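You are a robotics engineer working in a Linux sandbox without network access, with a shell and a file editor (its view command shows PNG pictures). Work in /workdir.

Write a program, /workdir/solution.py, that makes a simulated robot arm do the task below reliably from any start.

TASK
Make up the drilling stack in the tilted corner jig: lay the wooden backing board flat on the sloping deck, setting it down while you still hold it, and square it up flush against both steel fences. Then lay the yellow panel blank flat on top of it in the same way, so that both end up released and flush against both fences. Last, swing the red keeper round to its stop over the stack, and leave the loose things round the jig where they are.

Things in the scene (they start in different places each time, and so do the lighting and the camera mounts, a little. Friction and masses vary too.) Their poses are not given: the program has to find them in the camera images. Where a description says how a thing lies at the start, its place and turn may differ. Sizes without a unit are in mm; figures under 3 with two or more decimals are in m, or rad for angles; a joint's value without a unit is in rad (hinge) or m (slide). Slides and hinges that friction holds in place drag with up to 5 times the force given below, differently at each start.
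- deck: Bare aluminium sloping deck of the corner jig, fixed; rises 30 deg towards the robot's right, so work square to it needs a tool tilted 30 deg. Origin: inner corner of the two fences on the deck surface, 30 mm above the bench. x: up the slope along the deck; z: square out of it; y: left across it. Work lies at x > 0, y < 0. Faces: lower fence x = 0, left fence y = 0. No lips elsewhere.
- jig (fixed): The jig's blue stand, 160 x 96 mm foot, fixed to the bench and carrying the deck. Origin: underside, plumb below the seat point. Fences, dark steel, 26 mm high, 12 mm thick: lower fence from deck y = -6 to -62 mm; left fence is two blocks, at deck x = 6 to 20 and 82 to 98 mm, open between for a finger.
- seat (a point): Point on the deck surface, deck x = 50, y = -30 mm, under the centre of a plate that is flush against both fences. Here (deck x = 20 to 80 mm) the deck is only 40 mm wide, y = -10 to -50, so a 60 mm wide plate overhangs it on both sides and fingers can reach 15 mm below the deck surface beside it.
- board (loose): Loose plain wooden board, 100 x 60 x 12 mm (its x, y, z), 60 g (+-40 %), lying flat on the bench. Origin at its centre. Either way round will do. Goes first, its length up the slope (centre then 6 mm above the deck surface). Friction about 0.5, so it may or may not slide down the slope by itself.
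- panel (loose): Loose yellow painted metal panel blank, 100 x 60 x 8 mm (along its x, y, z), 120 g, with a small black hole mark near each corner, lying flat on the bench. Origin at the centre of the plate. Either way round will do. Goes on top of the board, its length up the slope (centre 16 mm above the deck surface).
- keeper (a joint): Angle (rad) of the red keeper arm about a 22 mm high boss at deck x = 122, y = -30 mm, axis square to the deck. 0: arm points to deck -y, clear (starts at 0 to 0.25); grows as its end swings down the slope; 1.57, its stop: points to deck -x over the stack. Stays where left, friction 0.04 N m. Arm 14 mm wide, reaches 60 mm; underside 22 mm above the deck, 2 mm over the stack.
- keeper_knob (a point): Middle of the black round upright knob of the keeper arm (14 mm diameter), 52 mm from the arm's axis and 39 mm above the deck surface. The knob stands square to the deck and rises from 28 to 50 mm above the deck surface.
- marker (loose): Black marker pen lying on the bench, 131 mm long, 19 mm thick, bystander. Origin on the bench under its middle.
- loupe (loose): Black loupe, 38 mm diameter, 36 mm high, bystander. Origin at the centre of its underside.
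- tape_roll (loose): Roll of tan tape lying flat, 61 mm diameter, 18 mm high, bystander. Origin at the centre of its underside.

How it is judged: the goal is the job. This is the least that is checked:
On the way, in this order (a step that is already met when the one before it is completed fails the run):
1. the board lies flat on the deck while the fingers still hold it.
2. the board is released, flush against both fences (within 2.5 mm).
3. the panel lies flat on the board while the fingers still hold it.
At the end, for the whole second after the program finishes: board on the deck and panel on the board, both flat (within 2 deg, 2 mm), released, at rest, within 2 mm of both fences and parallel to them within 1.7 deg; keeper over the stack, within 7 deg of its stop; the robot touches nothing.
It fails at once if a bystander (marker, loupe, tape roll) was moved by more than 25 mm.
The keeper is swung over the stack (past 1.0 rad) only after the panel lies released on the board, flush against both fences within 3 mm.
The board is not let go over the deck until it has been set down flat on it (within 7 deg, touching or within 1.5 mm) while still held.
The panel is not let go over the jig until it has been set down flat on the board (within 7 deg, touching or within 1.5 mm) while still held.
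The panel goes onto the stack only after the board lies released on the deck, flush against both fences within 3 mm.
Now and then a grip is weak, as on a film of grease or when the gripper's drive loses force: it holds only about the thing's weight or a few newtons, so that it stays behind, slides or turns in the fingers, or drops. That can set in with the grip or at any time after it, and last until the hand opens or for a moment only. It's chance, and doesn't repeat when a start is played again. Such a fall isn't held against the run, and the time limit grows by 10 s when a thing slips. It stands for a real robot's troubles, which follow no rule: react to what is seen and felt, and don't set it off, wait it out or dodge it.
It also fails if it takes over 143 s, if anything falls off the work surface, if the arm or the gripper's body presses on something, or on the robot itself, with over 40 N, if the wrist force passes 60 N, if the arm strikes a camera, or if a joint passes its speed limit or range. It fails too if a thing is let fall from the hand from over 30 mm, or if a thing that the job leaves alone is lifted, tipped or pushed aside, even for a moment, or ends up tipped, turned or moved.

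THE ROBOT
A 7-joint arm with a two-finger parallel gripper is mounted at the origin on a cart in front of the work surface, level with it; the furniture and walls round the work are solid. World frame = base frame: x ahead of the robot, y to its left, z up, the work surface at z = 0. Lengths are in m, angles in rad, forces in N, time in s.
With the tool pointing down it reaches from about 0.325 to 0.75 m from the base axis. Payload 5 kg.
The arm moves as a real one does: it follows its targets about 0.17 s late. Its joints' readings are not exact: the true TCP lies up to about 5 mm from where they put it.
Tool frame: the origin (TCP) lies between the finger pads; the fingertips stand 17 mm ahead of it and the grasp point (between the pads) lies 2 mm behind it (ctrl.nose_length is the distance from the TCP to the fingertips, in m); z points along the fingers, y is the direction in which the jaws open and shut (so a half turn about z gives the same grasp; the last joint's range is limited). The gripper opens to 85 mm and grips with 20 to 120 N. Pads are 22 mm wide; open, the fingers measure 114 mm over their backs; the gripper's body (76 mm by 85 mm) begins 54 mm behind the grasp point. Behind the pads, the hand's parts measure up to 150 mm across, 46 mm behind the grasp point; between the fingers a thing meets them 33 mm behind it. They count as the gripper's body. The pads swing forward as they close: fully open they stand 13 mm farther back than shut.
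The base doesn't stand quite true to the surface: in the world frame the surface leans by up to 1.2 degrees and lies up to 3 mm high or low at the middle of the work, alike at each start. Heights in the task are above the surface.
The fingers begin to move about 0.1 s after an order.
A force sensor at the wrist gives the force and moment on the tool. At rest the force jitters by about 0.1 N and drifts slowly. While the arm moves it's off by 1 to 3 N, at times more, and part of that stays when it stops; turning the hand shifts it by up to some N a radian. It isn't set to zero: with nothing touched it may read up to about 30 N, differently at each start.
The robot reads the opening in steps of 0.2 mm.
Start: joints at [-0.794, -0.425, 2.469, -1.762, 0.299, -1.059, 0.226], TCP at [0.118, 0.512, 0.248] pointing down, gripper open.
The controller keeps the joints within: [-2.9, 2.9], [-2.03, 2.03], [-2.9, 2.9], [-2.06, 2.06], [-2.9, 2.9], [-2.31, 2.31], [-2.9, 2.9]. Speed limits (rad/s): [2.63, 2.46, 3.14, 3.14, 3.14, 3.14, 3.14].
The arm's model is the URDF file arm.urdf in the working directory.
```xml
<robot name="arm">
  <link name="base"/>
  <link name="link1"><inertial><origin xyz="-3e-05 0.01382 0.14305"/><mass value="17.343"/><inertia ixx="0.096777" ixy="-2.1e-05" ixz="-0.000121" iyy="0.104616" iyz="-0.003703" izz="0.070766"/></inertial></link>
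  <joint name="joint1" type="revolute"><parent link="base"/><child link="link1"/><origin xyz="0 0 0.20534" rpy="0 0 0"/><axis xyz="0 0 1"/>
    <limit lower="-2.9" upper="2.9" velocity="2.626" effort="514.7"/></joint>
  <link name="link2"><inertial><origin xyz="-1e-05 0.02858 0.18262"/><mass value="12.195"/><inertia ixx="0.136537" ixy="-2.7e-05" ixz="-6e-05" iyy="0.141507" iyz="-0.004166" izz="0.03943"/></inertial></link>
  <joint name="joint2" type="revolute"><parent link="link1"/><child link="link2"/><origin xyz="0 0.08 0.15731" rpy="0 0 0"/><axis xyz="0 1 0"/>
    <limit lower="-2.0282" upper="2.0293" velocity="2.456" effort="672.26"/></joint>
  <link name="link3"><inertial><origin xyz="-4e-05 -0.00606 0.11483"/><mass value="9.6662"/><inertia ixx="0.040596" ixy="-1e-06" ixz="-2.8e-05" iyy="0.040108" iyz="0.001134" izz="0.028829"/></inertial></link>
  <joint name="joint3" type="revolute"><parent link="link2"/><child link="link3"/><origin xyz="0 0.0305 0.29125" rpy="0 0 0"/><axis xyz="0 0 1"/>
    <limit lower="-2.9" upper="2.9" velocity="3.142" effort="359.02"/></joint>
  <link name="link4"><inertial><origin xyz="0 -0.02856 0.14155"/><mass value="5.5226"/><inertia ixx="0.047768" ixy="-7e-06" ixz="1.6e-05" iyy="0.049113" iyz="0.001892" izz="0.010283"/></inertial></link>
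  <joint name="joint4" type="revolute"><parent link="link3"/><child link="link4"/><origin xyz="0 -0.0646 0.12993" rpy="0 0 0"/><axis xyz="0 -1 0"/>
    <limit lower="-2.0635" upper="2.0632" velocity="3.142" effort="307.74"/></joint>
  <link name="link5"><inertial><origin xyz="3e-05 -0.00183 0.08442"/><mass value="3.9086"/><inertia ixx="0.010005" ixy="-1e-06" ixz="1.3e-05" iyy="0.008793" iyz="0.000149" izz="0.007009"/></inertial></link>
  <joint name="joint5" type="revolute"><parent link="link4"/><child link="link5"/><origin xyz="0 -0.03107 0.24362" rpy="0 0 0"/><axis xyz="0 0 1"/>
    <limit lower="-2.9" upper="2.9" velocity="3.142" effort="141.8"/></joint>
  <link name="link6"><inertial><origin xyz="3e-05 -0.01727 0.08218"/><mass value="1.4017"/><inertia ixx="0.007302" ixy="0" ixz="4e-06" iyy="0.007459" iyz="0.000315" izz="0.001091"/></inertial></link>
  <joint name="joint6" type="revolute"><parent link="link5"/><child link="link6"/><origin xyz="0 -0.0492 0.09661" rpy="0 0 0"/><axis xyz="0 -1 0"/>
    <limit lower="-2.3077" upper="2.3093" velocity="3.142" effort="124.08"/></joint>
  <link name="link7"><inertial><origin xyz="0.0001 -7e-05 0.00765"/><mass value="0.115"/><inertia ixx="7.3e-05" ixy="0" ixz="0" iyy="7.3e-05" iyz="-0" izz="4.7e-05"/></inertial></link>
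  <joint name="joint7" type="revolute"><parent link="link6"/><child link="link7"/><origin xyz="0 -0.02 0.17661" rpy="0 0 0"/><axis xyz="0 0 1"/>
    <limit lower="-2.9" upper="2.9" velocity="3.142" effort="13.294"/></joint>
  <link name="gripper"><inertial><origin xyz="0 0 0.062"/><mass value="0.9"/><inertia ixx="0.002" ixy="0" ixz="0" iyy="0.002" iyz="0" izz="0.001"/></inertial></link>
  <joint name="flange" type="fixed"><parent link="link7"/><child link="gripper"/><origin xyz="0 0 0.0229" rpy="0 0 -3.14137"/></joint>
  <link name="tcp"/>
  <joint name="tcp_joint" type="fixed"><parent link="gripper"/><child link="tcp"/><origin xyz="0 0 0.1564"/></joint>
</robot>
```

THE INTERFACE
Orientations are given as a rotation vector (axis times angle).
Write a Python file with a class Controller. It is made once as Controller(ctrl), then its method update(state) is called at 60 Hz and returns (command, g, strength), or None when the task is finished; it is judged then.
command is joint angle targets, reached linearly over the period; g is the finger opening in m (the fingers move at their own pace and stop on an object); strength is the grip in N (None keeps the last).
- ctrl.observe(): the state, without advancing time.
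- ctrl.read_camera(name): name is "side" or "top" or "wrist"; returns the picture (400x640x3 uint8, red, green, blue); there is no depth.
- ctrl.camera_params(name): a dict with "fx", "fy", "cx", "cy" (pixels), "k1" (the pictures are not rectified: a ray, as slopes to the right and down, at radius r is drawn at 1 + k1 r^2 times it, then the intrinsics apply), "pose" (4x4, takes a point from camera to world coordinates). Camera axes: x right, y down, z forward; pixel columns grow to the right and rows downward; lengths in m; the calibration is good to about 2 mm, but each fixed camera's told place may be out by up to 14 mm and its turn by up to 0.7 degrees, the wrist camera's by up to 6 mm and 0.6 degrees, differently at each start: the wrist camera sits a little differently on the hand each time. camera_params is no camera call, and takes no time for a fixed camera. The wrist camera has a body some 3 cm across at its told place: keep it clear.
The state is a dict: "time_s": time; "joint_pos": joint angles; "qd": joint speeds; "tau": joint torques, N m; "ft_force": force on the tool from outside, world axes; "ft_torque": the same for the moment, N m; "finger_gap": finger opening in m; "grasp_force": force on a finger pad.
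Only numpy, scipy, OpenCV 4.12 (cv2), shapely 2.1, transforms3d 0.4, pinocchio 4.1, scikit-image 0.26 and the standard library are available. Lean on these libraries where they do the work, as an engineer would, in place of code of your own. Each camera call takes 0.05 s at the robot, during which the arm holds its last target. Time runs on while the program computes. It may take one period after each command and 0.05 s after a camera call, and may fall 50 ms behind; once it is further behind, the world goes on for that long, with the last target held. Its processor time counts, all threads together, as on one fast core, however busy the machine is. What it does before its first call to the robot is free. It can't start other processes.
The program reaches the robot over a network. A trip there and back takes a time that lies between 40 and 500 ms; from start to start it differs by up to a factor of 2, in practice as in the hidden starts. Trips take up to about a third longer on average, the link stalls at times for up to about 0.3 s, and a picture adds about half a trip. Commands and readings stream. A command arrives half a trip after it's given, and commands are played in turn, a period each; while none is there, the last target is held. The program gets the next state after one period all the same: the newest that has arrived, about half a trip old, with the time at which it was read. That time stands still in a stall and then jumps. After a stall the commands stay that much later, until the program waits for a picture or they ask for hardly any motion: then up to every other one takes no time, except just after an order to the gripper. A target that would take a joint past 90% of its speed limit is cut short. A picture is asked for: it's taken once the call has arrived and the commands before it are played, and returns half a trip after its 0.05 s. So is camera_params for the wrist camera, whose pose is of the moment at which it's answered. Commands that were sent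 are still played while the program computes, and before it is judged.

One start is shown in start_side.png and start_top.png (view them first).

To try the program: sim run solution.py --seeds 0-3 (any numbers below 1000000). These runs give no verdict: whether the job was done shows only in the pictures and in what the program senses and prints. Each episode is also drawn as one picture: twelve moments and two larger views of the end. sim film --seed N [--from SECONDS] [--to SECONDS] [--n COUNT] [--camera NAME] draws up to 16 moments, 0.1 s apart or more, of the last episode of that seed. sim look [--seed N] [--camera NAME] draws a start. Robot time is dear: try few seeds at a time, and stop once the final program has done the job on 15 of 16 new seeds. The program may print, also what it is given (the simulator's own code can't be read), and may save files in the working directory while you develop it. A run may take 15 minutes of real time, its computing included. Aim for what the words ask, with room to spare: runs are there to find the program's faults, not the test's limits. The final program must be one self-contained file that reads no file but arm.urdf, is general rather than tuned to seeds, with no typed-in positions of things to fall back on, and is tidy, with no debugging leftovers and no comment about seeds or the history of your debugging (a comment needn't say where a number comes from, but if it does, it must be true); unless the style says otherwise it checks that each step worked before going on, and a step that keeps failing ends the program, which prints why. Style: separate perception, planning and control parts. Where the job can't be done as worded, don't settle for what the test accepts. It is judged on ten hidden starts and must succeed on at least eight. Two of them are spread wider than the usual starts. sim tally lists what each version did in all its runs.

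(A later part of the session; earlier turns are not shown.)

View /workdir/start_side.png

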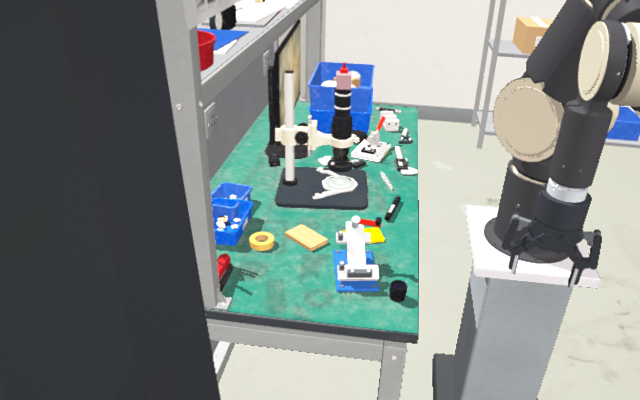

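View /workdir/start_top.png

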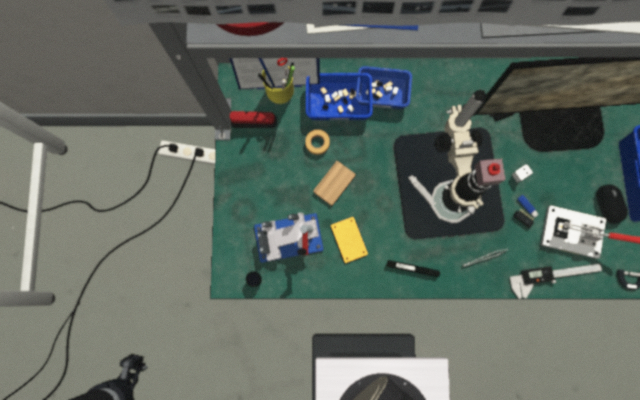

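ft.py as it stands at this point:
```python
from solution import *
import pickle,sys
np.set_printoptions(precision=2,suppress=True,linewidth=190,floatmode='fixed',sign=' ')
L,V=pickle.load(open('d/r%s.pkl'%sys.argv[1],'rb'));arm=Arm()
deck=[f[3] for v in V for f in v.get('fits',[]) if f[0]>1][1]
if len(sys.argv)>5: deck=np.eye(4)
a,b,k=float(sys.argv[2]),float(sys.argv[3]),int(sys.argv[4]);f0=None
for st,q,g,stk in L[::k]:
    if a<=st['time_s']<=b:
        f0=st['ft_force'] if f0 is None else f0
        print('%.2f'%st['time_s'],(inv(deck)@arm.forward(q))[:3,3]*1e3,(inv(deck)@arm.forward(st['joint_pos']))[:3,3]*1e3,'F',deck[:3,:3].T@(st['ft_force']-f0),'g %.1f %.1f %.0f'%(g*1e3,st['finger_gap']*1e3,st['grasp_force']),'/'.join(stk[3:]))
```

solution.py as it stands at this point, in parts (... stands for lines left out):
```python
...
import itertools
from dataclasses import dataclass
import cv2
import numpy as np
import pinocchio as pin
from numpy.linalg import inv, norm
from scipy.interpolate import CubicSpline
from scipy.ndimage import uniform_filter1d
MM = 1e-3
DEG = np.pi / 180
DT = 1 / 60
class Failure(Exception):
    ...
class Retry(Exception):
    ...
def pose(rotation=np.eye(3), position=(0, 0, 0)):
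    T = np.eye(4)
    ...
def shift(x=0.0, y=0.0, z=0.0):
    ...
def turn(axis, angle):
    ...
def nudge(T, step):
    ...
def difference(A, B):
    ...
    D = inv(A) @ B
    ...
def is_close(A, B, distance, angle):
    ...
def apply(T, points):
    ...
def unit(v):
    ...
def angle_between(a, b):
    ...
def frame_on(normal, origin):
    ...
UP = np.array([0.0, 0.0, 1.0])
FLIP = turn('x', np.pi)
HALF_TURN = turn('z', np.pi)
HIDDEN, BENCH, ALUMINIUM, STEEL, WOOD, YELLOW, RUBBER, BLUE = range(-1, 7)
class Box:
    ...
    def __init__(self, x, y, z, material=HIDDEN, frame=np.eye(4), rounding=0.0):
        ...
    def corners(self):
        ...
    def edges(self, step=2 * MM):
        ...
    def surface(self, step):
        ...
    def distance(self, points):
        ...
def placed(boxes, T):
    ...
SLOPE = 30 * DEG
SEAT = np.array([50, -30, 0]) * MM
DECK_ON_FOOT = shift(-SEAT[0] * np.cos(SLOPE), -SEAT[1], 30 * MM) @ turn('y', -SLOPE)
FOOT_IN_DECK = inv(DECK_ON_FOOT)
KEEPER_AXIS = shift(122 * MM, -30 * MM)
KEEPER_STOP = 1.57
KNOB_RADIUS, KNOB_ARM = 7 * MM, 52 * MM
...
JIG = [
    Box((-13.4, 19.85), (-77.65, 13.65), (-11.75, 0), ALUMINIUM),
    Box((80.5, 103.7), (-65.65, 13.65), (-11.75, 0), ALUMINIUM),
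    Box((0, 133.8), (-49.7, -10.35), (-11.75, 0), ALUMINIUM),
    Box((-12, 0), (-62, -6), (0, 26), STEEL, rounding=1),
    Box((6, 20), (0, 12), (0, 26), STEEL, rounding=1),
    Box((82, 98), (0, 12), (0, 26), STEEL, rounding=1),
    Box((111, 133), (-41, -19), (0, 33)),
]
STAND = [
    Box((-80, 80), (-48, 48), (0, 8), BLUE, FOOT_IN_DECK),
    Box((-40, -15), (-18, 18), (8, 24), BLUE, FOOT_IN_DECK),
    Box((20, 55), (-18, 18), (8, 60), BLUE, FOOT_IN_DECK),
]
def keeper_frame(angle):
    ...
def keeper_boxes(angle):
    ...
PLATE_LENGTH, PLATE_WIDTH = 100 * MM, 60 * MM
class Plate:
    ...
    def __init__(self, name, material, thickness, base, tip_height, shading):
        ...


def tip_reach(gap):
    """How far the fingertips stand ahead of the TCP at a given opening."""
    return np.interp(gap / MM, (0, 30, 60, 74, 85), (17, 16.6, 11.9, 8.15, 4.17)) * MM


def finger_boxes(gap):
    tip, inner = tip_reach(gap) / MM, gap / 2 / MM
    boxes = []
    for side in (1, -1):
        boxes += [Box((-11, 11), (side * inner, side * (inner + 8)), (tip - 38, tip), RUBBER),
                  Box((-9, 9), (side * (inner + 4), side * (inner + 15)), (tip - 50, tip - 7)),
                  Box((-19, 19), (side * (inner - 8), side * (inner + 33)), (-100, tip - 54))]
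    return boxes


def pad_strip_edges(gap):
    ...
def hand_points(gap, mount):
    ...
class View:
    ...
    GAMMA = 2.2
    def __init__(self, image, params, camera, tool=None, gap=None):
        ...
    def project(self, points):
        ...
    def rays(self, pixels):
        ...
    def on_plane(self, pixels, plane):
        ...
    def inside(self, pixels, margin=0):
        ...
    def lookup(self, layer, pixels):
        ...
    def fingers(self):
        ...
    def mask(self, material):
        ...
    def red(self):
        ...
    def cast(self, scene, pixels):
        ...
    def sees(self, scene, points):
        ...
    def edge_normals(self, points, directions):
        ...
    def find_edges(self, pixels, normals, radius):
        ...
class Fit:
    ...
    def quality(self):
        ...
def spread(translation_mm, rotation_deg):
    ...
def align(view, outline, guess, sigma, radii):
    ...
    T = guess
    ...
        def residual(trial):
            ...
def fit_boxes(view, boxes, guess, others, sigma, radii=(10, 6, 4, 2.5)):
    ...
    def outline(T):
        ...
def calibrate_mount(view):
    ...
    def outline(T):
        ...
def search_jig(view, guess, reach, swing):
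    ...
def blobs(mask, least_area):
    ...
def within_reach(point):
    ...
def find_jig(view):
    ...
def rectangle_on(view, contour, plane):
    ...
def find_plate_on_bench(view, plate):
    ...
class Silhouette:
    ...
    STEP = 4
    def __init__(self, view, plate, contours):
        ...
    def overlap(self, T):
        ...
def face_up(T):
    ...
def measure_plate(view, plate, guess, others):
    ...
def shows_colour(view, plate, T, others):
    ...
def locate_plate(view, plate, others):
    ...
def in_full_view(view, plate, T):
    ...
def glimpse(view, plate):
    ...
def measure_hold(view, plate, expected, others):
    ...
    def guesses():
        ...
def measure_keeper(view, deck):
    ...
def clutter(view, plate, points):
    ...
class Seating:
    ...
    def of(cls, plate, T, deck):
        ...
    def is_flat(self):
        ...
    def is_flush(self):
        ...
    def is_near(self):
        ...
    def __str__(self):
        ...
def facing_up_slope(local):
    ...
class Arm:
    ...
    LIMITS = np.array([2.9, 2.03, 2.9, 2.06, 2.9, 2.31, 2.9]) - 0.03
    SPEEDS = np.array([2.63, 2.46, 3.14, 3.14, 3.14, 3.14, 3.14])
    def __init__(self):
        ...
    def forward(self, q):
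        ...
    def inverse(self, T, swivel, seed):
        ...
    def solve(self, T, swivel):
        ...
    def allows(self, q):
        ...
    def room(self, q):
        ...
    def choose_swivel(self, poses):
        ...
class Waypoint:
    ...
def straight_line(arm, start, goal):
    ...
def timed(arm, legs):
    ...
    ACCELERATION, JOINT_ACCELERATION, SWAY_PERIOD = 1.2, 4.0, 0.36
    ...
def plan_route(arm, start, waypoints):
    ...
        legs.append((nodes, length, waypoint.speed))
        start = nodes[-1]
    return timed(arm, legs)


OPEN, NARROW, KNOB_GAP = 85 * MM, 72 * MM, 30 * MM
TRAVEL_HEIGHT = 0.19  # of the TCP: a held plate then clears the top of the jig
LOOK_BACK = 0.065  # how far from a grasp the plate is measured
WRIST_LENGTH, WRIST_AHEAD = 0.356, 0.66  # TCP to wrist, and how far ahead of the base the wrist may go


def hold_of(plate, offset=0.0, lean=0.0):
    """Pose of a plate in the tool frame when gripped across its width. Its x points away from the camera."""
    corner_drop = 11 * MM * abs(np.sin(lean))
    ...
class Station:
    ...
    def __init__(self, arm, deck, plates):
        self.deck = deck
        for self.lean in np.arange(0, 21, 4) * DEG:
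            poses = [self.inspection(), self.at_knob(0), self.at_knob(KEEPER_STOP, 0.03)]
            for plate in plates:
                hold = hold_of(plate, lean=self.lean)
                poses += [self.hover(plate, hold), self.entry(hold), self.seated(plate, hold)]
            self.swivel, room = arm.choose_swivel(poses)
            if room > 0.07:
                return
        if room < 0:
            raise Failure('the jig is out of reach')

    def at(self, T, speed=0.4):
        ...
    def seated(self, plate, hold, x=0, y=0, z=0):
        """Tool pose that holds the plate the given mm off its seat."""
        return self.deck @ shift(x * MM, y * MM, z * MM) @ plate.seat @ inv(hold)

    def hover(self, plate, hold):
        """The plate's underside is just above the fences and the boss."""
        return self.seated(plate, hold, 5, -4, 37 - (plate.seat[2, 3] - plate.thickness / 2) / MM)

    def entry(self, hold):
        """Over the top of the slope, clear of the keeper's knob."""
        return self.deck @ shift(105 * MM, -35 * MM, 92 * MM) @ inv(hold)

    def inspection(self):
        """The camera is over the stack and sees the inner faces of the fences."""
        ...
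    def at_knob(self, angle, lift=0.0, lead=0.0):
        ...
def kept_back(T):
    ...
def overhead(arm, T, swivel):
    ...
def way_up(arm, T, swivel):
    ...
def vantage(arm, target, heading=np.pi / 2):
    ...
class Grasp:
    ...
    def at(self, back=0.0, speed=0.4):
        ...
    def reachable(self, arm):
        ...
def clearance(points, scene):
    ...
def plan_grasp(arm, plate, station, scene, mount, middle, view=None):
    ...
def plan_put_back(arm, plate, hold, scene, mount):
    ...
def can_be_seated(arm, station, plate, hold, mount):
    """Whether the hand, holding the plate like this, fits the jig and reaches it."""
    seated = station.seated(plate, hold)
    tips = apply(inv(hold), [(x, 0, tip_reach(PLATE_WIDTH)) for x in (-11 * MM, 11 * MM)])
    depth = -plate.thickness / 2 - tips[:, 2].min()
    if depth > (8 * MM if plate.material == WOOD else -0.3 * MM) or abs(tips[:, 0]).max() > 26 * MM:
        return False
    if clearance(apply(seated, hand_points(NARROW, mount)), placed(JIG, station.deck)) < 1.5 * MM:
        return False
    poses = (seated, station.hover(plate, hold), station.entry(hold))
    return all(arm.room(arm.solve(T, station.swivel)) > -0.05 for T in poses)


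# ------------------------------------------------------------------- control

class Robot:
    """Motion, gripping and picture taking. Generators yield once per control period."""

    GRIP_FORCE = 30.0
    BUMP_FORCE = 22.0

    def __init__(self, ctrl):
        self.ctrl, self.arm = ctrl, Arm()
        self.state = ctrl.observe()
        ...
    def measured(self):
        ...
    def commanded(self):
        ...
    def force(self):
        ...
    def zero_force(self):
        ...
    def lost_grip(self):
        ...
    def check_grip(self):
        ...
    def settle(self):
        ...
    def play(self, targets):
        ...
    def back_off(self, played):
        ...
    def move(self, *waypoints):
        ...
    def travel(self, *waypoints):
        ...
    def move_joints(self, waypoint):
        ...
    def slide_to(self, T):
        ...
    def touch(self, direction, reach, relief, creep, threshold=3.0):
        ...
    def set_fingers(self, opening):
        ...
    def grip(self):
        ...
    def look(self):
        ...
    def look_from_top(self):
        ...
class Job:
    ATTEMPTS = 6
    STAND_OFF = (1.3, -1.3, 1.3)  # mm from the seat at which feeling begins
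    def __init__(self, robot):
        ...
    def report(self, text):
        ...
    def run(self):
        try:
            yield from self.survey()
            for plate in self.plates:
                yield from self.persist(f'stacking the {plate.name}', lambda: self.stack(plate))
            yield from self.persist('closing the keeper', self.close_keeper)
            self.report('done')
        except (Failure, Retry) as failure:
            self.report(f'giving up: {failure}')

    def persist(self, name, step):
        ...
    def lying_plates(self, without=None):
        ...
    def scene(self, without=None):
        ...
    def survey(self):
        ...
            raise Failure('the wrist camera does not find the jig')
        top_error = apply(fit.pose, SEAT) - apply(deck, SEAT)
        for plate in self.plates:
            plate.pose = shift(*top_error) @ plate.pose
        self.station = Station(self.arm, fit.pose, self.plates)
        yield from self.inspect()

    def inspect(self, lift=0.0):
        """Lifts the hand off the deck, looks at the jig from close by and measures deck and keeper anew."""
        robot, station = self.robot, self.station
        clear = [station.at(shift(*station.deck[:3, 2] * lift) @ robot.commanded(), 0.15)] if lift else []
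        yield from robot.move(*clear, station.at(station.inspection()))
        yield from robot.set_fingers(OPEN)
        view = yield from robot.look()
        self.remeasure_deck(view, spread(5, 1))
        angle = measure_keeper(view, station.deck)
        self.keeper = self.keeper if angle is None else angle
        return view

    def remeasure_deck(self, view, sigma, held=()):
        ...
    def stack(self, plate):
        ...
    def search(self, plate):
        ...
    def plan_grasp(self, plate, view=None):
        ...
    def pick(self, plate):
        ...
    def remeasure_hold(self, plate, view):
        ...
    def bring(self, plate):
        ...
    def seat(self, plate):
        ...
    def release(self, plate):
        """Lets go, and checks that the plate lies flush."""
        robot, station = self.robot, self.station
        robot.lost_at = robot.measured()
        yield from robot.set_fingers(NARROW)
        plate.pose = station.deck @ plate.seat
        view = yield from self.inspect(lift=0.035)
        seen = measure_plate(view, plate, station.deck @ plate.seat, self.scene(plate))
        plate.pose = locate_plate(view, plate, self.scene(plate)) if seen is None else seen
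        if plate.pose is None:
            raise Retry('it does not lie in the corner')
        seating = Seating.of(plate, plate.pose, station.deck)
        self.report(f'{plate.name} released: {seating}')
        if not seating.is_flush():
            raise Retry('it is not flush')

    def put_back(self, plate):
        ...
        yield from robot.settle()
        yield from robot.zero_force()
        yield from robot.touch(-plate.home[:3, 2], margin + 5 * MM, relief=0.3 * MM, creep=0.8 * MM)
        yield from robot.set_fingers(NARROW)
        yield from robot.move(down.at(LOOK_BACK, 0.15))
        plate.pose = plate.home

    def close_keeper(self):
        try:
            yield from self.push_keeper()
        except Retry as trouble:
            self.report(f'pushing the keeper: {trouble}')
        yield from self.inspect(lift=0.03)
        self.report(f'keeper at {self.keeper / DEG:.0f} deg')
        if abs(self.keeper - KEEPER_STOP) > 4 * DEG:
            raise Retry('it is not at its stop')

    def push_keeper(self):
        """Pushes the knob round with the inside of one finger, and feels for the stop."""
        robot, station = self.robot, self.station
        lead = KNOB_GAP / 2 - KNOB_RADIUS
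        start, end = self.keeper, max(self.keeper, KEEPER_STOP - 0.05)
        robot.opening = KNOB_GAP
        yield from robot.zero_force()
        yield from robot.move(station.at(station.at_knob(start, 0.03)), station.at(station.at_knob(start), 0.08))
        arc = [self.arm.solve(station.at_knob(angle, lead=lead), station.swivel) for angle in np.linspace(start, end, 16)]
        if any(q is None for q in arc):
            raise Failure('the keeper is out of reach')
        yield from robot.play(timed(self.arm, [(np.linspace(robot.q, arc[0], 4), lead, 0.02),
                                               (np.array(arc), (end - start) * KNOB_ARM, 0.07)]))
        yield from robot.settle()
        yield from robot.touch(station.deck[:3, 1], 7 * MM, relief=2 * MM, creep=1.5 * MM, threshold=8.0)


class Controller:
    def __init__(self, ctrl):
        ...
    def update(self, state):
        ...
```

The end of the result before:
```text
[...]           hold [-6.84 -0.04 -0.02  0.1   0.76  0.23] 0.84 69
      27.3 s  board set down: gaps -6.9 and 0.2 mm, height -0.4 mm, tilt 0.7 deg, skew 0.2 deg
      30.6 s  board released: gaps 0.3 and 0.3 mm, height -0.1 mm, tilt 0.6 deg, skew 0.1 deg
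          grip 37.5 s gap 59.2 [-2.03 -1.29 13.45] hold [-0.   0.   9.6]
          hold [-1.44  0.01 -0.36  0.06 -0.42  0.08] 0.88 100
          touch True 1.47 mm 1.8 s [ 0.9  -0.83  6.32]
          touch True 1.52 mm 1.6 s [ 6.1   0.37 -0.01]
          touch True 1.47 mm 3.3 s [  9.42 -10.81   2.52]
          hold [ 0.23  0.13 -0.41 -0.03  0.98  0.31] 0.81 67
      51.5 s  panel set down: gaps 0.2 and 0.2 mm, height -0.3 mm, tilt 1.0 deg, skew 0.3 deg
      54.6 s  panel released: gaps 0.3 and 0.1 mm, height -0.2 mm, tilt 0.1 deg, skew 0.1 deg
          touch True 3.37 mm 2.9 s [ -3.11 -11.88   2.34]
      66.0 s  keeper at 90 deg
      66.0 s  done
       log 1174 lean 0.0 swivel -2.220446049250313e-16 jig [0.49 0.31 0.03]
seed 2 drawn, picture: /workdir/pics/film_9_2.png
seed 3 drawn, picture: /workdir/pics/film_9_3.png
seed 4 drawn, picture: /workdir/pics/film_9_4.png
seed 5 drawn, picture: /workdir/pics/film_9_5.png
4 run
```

```bash
cd /workdir; python ft.py 250 16.3 17.9 3 w; cat > edg.py <<'E'
from solution import *
import pickle,sys,solution
def dbg(name,i,k):
    L,V=pickle.load(open('d/r%s.pkl'%name,'rb'));v=V[i];w=View(v['im'],v['par'],v['cam'],v['tool'],v['gap'])
    deck=[f[3] for x in V[:i+1] for f in x.get('fits',[]) if f[0]>1][-1];n,m,g,p,q,c=v['fits'][k]
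    pl=Plate('',m,12 if m==3 else 8,0,0,.16 if m==3 else .08);b=Plate('',3,12,0,0,.16)
    oth=placed(JIG+STAND,deck)+([(b.box,deck@b.seat)] if m==4 else [])
    al=solution.align;im=cv2.resize(v['im'][...,::-1],None,fx=3,fy=3,interpolation=cv2.INTER_CUBIC)
    def a2(view,outline,g,s,r):
        f=al(view,outline,g,s,r);p,n=outline(f.pose);px=view.project(apply(f.pose,p));t,ok=view.find_edges(px,n,2.5)
        for a,b_,o in zip(px,t,ok): cv2.circle(im,tuple(np.round((a+.5)*3-.5).astype(int)),2,(0,255,0) if o and norm(a-b_)<1 else (0,0,255) if o else (255,0,255),-1)
        return f
    solution.align=a2;fit_boxes(w,[pl.box],g,oth,spread((10, 1, 5), (0.7, 8, 0.7)));solution.align=al
    return im[300:,600:1500]
a=sys.argv[1:]
ims=[dbg(*x.split(':')[:1],*map(int,x.split(':')[1:])) for x in a]
cv2.imwrite('m.png',np.vstack([np.hstack(ims[i:i+2]) for i in range(0,len(ims),2)]))
E
python edg.py 1174:3:0 1174:4:0 1174:7:0 1174:8:0
```

View /workdir/m.png

```text
16.31 [ 485.93  137.60   16.38] [ 486.22  137.68   16.81] F [ 0.00  0.00  0.00] g 45.0 72.1 0 pick/_g/grip/set_fingers
16.37 [ 485.93  137.60   16.38] [ 486.21  137.68   16.80] F [-0.00 -0.03  0.00] g 45.0 72.1 0 pick/_g/grip/set_fingers
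16.41 [ 485.93  137.60   16.38] [ 486.20  137.68   16.80] F [ 0.00  0.01 -0.04] g 45.0 72.1 0 pick/_g/grip/set_fingers
16.45 [ 485.93  137.60   16.38] [ 486.20  137.68   16.80] F [-0.00  0.00 -0.11] g 45.0 72.1 0 pick/_g/grip/set_fingers
16.50 [ 485.93  137.60   16.38] [ 486.20  137.67   16.80] F [ 0.13 -0.02 -0.14] g 45.0 72.1 0 pick/_g/grip/set_fingers
16.54 [ 485.93  137.60   16.38] [ 486.20  137.68   16.80] F [-0.01 -0.04 -0.10] g 45.0 72.1 0 pick/_g/grip/set_fingers
16.60 [ 485.93  137.60   16.38] [ 486.20  137.67   16.80] F [ 0.01  0.02 -0.09] g 45.0 72.1 0 pick/_g/grip/set_fingers
16.65 [ 485.93  137.60   16.38] [ 486.19  137.67   16.79] F [ 0.01  0.03 -0.03] g 45.0 72.1 0 pick/_g/grip/set_fingers
16.70 [ 485.93  137.60   16.38] [ 486.18  137.67   16.77] F [ 0.03  0.07 -0.04] g 45.0 72.1 0 pick/_g/grip/set_fingers
16.75 [ 485.93  137.60   16.38] [ 486.15  137.65   16.72] F [-0.02 -0.11 -0.26] g 45.0 67.4 0 pick/_g/grip/set_fingers
16.79 [ 485.93  137.60   16.38] [ 486.11  137.64   16.66] F [-0.02 -0.18 -0.24] g 45.0 61.4 0 pick/_g/grip/set_fingers
16.79 [ 485.93  137.60   16.38] [ 486.11  137.64   16.66] F [-0.02 -0.18 -0.24] g 45.0 61.4 0 pick/_g/grip/set_fingers
16.79 [ 485.93  137.60   16.38] [ 486.11  137.64   16.66] F [-0.02 -0.18 -0.24] g 45.0 61.4 0 pick/_g/grip/set_fingers
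16.95 [ 485.93  137.60   16.38] [ 486.16  137.62   16.72] F [-6.95  1.54 32.94] g 45.0 59.3 27 pick/_g/grip/set_fingers
17.00 [ 485.93  137.60   16.38] [ 486.16  137.62   16.72] F [-6.93  1.45 32.99] g 45.0 59.3 27 pick/_g/grip/set_fingers
17.05 [ 485.93  137.60   16.38] [ 486.16  137.62   16.72] F [-6.96  1.51 32.97] g 45.0 59.3 27 bring/travel/move/play
17.11 [ 485.93  137.60   16.40] [ 486.16  137.61   16.72] F [-6.98  1.52 32.93] g 45.0 59.3 27 bring/travel/move/play
17.15 [ 485.93  137.60   16.59] [ 486.16  137.62   16.72] F [-6.96  1.63 32.98] g 45.0 59.3 27 bring/travel/move/play
17.21 [ 485.93  137.60   17.26] [ 486.16  137.62   16.72] F [-6.97  1.55 32.98] g 45.0 59.3 27 bring/travel/move/play
17.26 [ 485.94  137.60   18.80] [ 486.16  137.62   16.72] F [-6.97  1.56 33.05] g 45.0 59.3 27 bring/travel/move/play
17.30 [ 485.98  137.62   21.62] [ 486.16  137.61   16.72] F [-7.02  1.56 32.97] g 45.0 59.3 27 bring/travel/move/play
17.34 [ 486.05  137.64   26.14] [ 486.16  137.62   16.72] F [-6.97  1.55 33.04] g 45.0 59.3 27 bring/travel/move/play
17.41 [ 486.17  137.69   32.70] [ 486.16  137.61   16.72] F [-7.01  1.63 32.93] g 45.0 59.3 27 bring/travel/move/play
17.46 [ 486.34  137.76   41.55] [ 486.16  137.62   16.72] F [-6.93  1.52 32.96] g 45.0 59.3 27 bring/travel/move/play
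17.52 [ 486.55  137.84   52.70] [ 486.16  137.61   16.72] F [-6.93  1.51 33.07] g 45.0 59.3 27 bring/travel/move/play
17.55 [ 486.75  137.92   65.90] [ 486.16  137.62   16.72] F [-7.01  1.56 32.92] g 45.0 59.3 27 bring/travel/move/play
17.61 [ 486.91  137.99   80.69] [ 486.16  137.61   16.72] F [-6.99  1.56 32.98] g 45.0 59.3 27 bring/travel/move/play
17.67 [ 487.00  138.03   96.48] [ 486.16  137.62   16.72] F [-6.95  1.43 32.50] g 45.0 59.3 27 bring/travel/move/play
17.72 [ 487.01  138.03  112.57] [ 486.16  137.62   16.73] F [-7.01  1.11 29.08] g 45.0 59.3 26 bring/travel/move/play
17.76 [ 486.92  138.00  128.26] [ 486.16  137.62   16.78] F [-5.60  0.80 21.34] g 45.0 59.3 27 bring/travel/move/play
17.78 [ 486.76  137.98  142.85] [ 486.14  137.62   16.85] F [-2.76  0.77 11.76] g 45.0 59.2 29 bring/travel/move/play
17.83 [ 486.61  138.04  155.74] [ 486.04  137.58   17.19] F [ 0.18  0.14 -0.72] g 45.0 59.2 32 bring/travel/move/play
```

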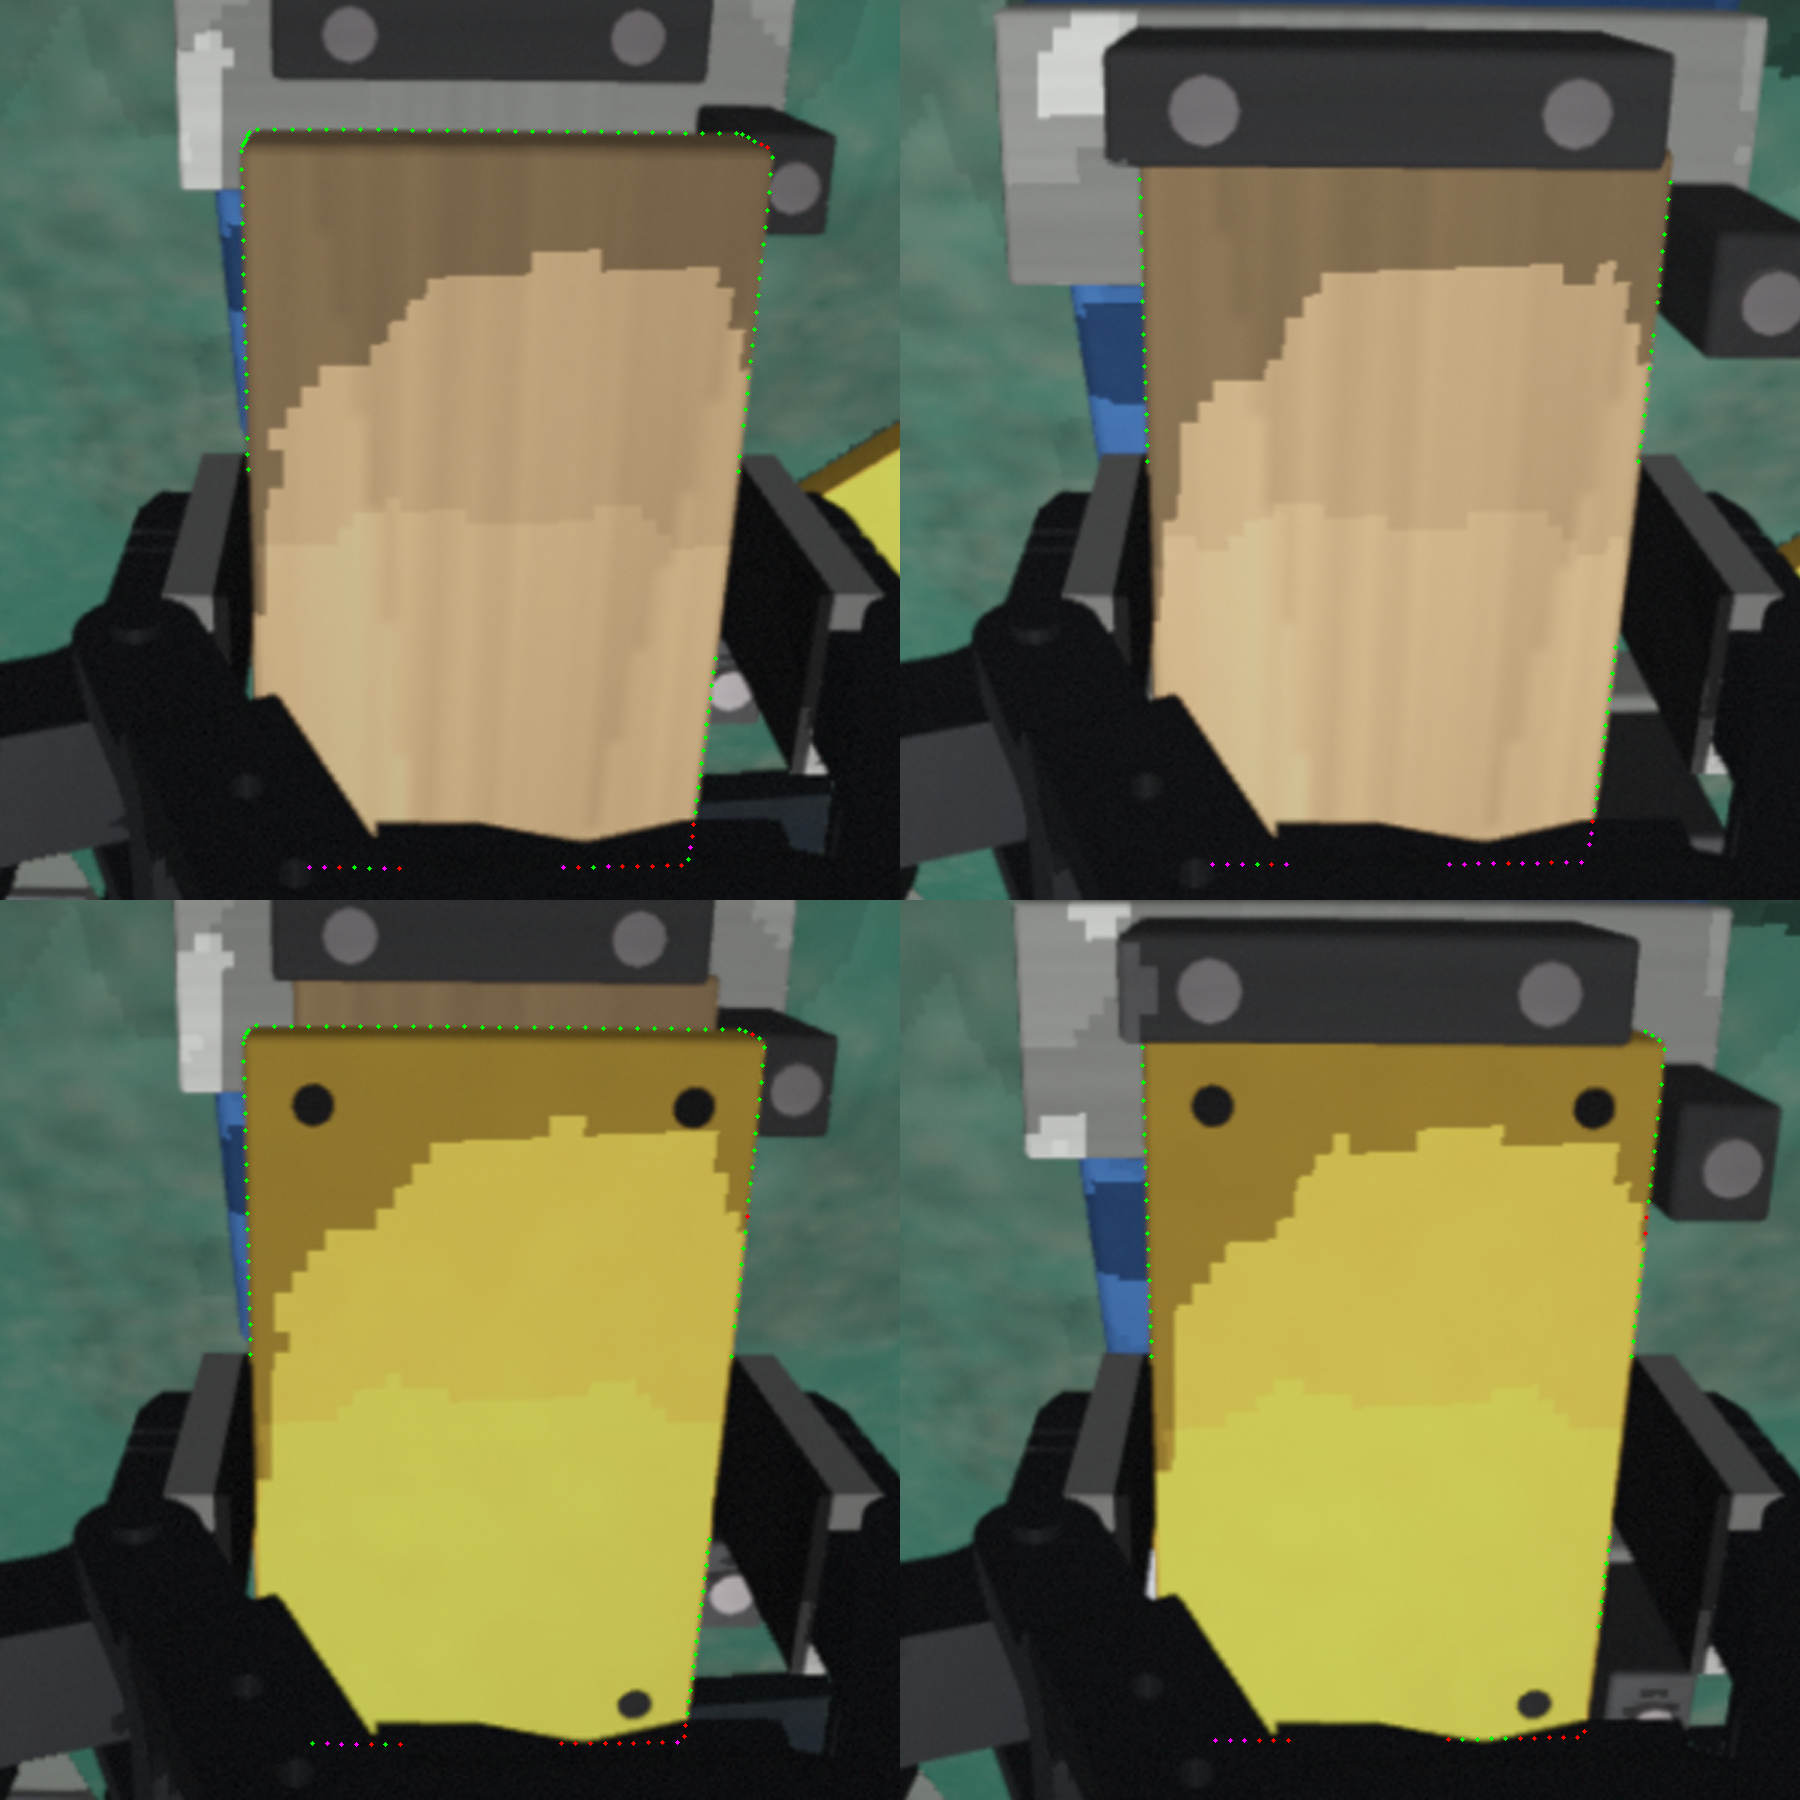

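```bash
cd /workdir; python - <<'E'
s=open('solution.py').read()
def rep(a,b):
    global s
    assert s.count(a)==1,(s.count(a),a); s=s.replace(a,b)
rep("""    boxes = []
    for side in (1, -1):""","""    boxes = [Box((-23, 23), (-43, 43), (-100, -54))]
    for side in (1, -1):""")
rep("def finger_boxes(gap):\n",'def finger_boxes(gap):\n    """The palm and the fingers, in the tool frame."""\n')
rep("GRIP_FORCE = 30.0","GRIP_FORCE = 22.0")
open('solution.py','w').write(s)
E
cat > off.py <<'E'
import solution,sys,time,collections
from solution import *
from shapely.geometry import Polygon
np.set_printoptions(precision=3,suppress=True,linewidth=190)
Q0=np.array([-0.794,-0.425,2.469,-1.762,0.299,-1.059,0.226])
MOUNT=np.array([[0,-.9521,-.3058,.0795],[1,0,0,-.0157],[0,-.3058,.9521,-.1264],[0,0,0,1]])
class C:
    def observe(s): return dict(joint_pos=Q0,ft_force=np.zeros(3),time_s=0,qd=np.zeros(7),finger_gap=.085)
    def camera_params(s,n): return dict(pose=Arm().forward(Q0)@MOUNT)
class V: pass
def one(seed):
    r=np.random.default_rng(seed)
    foot=shift(r.uniform(.40,.62),r.uniform(.17,.37))@turn('z',-np.pi/2+r.uniform(-.35,.4));deck=foot@DECK_ON_FOOT
    poly=lambda T,a,b:Polygon(apply(T,[(a,b,0),(a,-b,0),(-a,-b,0),(-a,b,0)])[:,:2])
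    P=[poly(foot,.08,.048)];true={}
    for n,t in(('board',.006),('panel',.004)):
        while 1:
            T=shift(r.uniform(.39,.69),r.uniform(0,.23),t)@turn('z',r.uniform(-3.14,3.14));p=poly(T,.05,.03)
            if all(p.distance(x)>.028 for x in P) and norm(T[:2,3])<.72: break
        P.append(p);true[n]=T
    rb=Robot(C());job=Job(rb);rb.calibrated=True;job.report=lambda t:msgs.append(t);msgs=[]
    def look():
        yield from rb.wait(0) if 0 else ()
        v=V();v.tool=rb.commanded();return v
    def sf(o): rb.opening=o;rb.holding=False;yield
    def grip(): rb.opening=.06;rb.holding=True;yield
    def touch(d,*a,**k):
        rb.slide_to(shift(*d*.0013)@rb.commanded());yield;return True
    def settle(): yield
    rb.look=look;rb.look_from_top=lambda:None;rb.set_fingers=sf;rb.grip=grip;rb.touch=touch;rb.settle=settle
    S=solution;S.find_jig=lambda v:deck;S.find_plate_on_bench=lambda v,p:true[p.name];S.search_jig=lambda *a:(1,deck);S.fit_boxes=lambda *a:Fit(deck,np.ones(50,bool))
    S.measure_plate=lambda v,p,g,o:g;S.measure_hold=lambda v,p,e,o:e;S.clutter=lambda *a:0
    ka=r.uniform(0,.25);S.measure_keeper=lambda v,d:1.57 if any('panel released' in m for m in msgs) else ka
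    g=job.run();n=0;worst=collections.defaultdict(lambda:1);qp=rb.q;vmax=0;wx=0;cy=1
    for _ in g:
        n+=1;rb.state=dict(joint_pos=rb.q,ft_force=np.zeros(3),time_s=n/60,qd=np.zeros(7),finger_gap=rb.opening)
        vmax=max(vmax,(np.abs(rb.q-qp)*60/Arm.SPEEDS).max());qp=rb.q
        assert (np.abs(rb.q)<Arm.LIMITS+.025).all()
        if n%3: continue
        st=[];x=g
        while x is not None and hasattr(x,'gi_code'): st.append(x.gi_code.co_name);x=x.gi_yieldfrom
        ph=[a for a in st if a not in('run','persist','stack','close_keeper')][0]
        T=rb.commanded();wx=max(wx,apply(T,(0,0,-.356))[0]);cy=min(cy,(T@MOUNT)[1,3])
        pts=HP(rb.opening)
        if rb.holding and ph=='bring': pts=np.vstack([pts,apply(job.hold,job.board.box.surface(.01))])
        sc=placed(JIG+STAND+(keeper_boxes(ka) if 'close_keeper' not in st else []),deck)
        worst[ph]=min(worst[ph],clearance(apply(T,pts),sc))
    ok=msgs[-1]=='done';bad=[m for m in msgs if 'gaps' not in m and m not in('done','keeper at 90 deg')]
    w={k:round(v*1e3,1) for k,v in worst.items() if v<(.0009 if k in('seat','release') else .004)}
    if not ok or bad or w or wx>.685 or vmax>.85: print(seed,foot[:2,3],'%.2f'%(np.arctan2(foot[1,0],foot[0,0])+np.pi/2),[t[:2,3] for t in true.values()],'lean',job.station and round(job.station.lean/DEG),w,'wx %.3f v %.2f'%(wx,vmax),bad[:2])
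    return ok,n/60,cy
import functools
HP=functools.lru_cache(lambda g:hand_points(g,MOUNT))
if __name__=='__main__':
    from multiprocessing import Pool
    R=np.array(Pool(4).map(one,range(int(sys.argv[1]))));print(R.mean(0),R.max(0),R.min(0))
E
time OMP_NUM_THREADS=1 python off.py 160
```

```text
82 [0.619 0.341] -0.19 [array([0.684, 0.094]), array([0.457, 0.07 ])] lean 20 {'bring': np.float64(-0.7)} wx 0.640 v 0.71 []
13 [0.59  0.341] 0.26 [array([0.468, 0.018]), array([0.685, 0.066])] lean 0 {'bring': np.float64(3.6)} wx 0.680 v 0.71 []
50 [0.573 0.337] 0.06 [array([0.682, 0.054]), array([0.41 , 0.128])] lean 0 {} wx 0.678 v 0.71 ['stacking the panel: a pose is out of reach', 'closing the keeper: a pose is out of reach']
66 [0.603 0.309] -0.30 [array([0.577, 0.109]), array([0.421, 0.101])] lean 12 {} wx 0.650 v 0.71 ['stacking the panel: a pose is out of reach', 'closing the keeper: a pose is out of reach']
133 [0.615 0.272] -0.08 [array([0.453, 0.143]), array([0.612, 0.062])] lean 4 {} wx 0.649 v 0.71 ['closing the keeper: a pose is out of reach', 'closing the keeper: a pose is out of reach']
23 [0.553 0.298] -0.25 [array([0.424, 0.15 ]), array([0.672, 0.003])] lean 0 {} wx 0.672 v 0.71 ['stacking the panel: a pose is out of reach', 'closing the keeper: a pose is out of reach']
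74 [0.597 0.274] 0.16 [array([0.591, 0.13 ]), array([0.391, 0.172])] lean 0 {} wx 0.603 v 0.71 ['stacking the board: it has to be gripped afresh on the bench', 'stacking the board: it has to be gripped afresh on the bench']
118 [0.605 0.358] -0.14 [array([0.455, 0.122]), array([0.653, 0.017])] lean 16 {} wx 0.624 v 0.71 ['stacking the panel: a pose is out of reach', 'closing the keeper: a pose is out of reach']
153 [0.606 0.279] -0.27 [array([0.647, 0.088]), array([0.506, 0.134])] lean 8 {} wx 0.649 v 0.71 ['stacking the panel: a pose is out of reach', 'closing the keeper: a pose is out of reach']
158 [0.613 0.326] 0.10 [array([0.568, 0.171]), array([0.543, 0.014])] lean 8 {'bring': np.float64(3.6)} wx 0.622 v 0.71 []
[ 0.956 32.785  0.075] [ 1.    65.883  0.191] [ 0.    28.55  -0.044]

real	1m8.581s
user	4m15.939s
sys	0m0.161s
```

```bash
cd /workdir; python - <<'E'
s=open('solution.py').read()
def rep(a,b):
    global s
    assert s.count(a)==1,(s.count(a),a); s=s.replace(a,b)
rep("""            poses = [self.inspection(), self.at_knob(0), self.at_knob(KEEPER_STOP, 0.03)]
""","""            poses = [self.inspection()] + [self.at_knob(angle, lift) for angle in (0, KEEPER_STOP) for lift in (0, LIFT)]
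""")
rep("self.entry(hold), self.seated(plate, hold)]","self.entry(hold), self.seated(plate, hold),\n                          self.lifted(self.seated(plate, hold))]")
rep("    def entry(self",'''    def lifted(self, T):
        return shift(*self.deck[:3, 2] * LIFT) @ T

    def entry(self''')
rep("LOOK_BACK = 0.065","LIFT = 0.028  # takes the fingertips clear of the fences or of the knob\nLOOK_BACK = 0.065")
rep("def inspect(self, lift=0.0):","def inspect(self, lift=False):")
rep("station.at(shift(*station.deck[:3, 2] * lift) @ robot.commanded(), 0.15)","station.at(station.lifted(robot.commanded()), 0.15)")
rep("lift=0.035","lift=True");rep("inspect(lift=0.03)","inspect(lift=True)");rep("at_knob(start, 0.03)","at_knob(start, LIFT)")
rep("shift(105 * MM, -35 * MM, 92 * MM)","shift(95 * MM, -33 * MM, 92 * MM)")
open('solution.py','w').write(s)
s=open('off.py').read()
s=s.replace("        worst[ph]=min(worst[ph],clearance(apply(T,pts),sc))","""        c=clearance(apply(T,pts),sc)
        if c<worst[ph]:
            worst[ph]=c;b=min(sc,key=lambda b:clearance(apply(T,pts),[b]));info[ph]=(sc.index(b),pts[b[0].distance(apply(inv(deck)@T,pts)).argmin()]*1e3,(inv(deck)@T)[:3,3]*1e3)""").replace("n=0;worst","n=0;info={};worst").replace("k:round(v*1e3,1)","k:(round(float(v)*1e3,1),info[k])")
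s=s.replace("R=np.array(Pool(4).map(one,range(int(sys.argv[1]))))","R=np.array(Pool(4).map(one,eval(sys.argv[1])))")
open('off.py','w').write(s)
E
OMP_NUM_THREADS=1 python off.py "[82,13,50,66,133,23,74,118,153,158]+list(range(160,320))"
```

```text
82 [0.619 0.341] -0.19 [array([0.684, 0.094]), array([0.457, 0.07 ])] lean 20 {'bring': (0.4, (11, array([ 44.337, -29.84 ,  35.808]), array([188.08 , -74.379,  59.293])))} wx 0.640 v 0.71 []
13 [0.59  0.341] 0.26 [array([0.468, 0.018]), array([0.685, 0.066])] lean 0 {'bring': (2.1, (11, array([ 49.84 , -19.893,  14.24 ]), array([184.127, -98.361,  58.707])))} wx 0.680 v 0.71 []
50 [0.573 0.337] 0.06 [array([0.682, 0.054]), array([0.41 , 0.128])] lean 0 {} wx 0.678 v 0.71 ['closing the keeper: a pose is out of reach', 'closing the keeper: a pose is out of reach']
66 [0.603 0.309] -0.30 [array([0.577, 0.109]), array([0.421, 0.101])] lean 12 {} wx 0.650 v 0.71 ['closing the keeper: a pose is out of reach', 'closing the keeper: a pose is out of reach']
23 [0.553 0.298] -0.25 [array([0.424, 0.15 ]), array([0.672, 0.003])] lean 0 {} wx 0.672 v 0.71 ['closing the keeper: a pose is out of reach', 'closing the keeper: a pose is out of reach']
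74 [0.597 0.274] 0.16 [array([0.591, 0.13 ]), array([0.391, 0.172])] lean 0 {} wx 0.603 v 0.71 ['stacking the board: it has to be gripped afresh on the bench', 'stacking the board: it has to be gripped afresh on the bench']
118 [0.605 0.358] -0.14 [array([0.455, 0.122]), array([0.653, 0.017])] lean 16 {} wx 0.624 v 0.71 ['closing the keeper: a pose is out of reach', 'closing the keeper: a pose is out of reach']
153 [0.606 0.279] -0.27 [array([0.647, 0.088]), array([0.506, 0.134])] lean 8 {} wx 0.649 v 0.71 ['closing the keeper: a pose is out of reach', 'closing the keeper: a pose is out of reach']
158 [0.613 0.326] 0.10 [array([0.568, 0.171]), array([0.543, 0.014])] lean 8 {'bring': (2.8, (11, array([48.649, -9.947, 23.858]), array([186.437, -62.641,  58.698])))} wx 0.622 v 0.71 []
271 [0.572 0.339] 0.10 [array([0.465, 0.044]), array([0.543, 0.154])] lean 0 {'bring': (2.4, (11, array([ 49.84, -29.84,  14.24]), array([190.287, -80.75 ,  55.252])))} wx 0.582 v 0.71 []
275 [0.603 0.33 ] -0.33 [array([0.402, 0.204]), array([0.524, 0.062])] lean 16 {'bring': (3.3, (11, array([ 46.429, -29.84 ,  30.802]), array([ 177.768, -106.743,   68.366])))} wx 0.643 v 0.71 []
315 [0.573 0.346] -0.11 [array([0.416, 0.172]), array([0.644, 0.056])] lean 8 {} wx 0.609 v 0.71 ['closing the keeper: a pose is out of reach', 'closing the keeper: a pose is out of reach']
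191 [0.614 0.329] -0.27 [array([0.51 , 0.136]), array([0.669, 0.011])] lean 16 {} wx 0.652 v 0.71 ['closing the keeper: a pose is out of reach', 'closing the keeper: a pose is out of reach']
192 [0.545 0.291] -0.34 [array([0.557, 0.022]), array([0.408, 0.156])] lean 0 {} wx 0.614 v 0.71 ['closing the keeper: a pose is out of reach', 'closing the keeper: a pose is out of reach']
216 [0.602 0.316] -0.09 [array([0.569, 0.154]), array([0.421, 0.081])] lean 8 {'bring': (3.8, (11, array([ 48.649, -29.84 ,  23.858]), array([181.813, -91.737,  62.193])))} wx 0.630 v 0.71 ['closing the keeper: a pose is out of reach', 'closing the keeper: a pose is out of reach']
282 [0.537 0.205] 0.19 [array([0.603, 0.027]), array([0.428, 0.116])] lean 0 {} wx 0.604 v 0.71 ['stacking the panel: it has to be gripped afresh on the bench', 'stacking the panel: it has to be gripped afresh on the bench']
194 [0.59  0.343] -0.15 [array([0.534, 0.107]), array([0.403, 0.105])] lean 12 {'bring': (2.2, (11, array([47.539,  9.947, 27.962]), array([182.687, -80.495,  62.297])))} wx 0.623 v 0.71 []
201 [0.618 0.277] 0.02 [array([0.435, 0.125]), array([0.677, 0.116])] lean 0 {} wx 0.677 v 0.71 ['closing the keeper: a pose is out of reach', 'closing the keeper: a pose is out of reach']
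249 [0.609 0.367] 0.35 [array([0.402, 0.199]), array([0.626, 0.128])] lean 0 {} wx 0.627 v 0.70 ['closing the keeper: a pose is out of reach', 'closing the keeper: a pose is out of reach']
304 [0.524 0.35 ] -0.06 [array([0.578, 0.049]), array([0.437, 0.002])] lean 0 {'bring': (2.5, (11, array([ 49.84 , -19.893,  15.44 ]), array([176.14 , -47.754,  61.517])))} wx 0.588 v 0.71 []
[ 0.924 33.528  0.07 ] [ 1.    62.35   0.212] [ 0.    28.083 -0.057]
```

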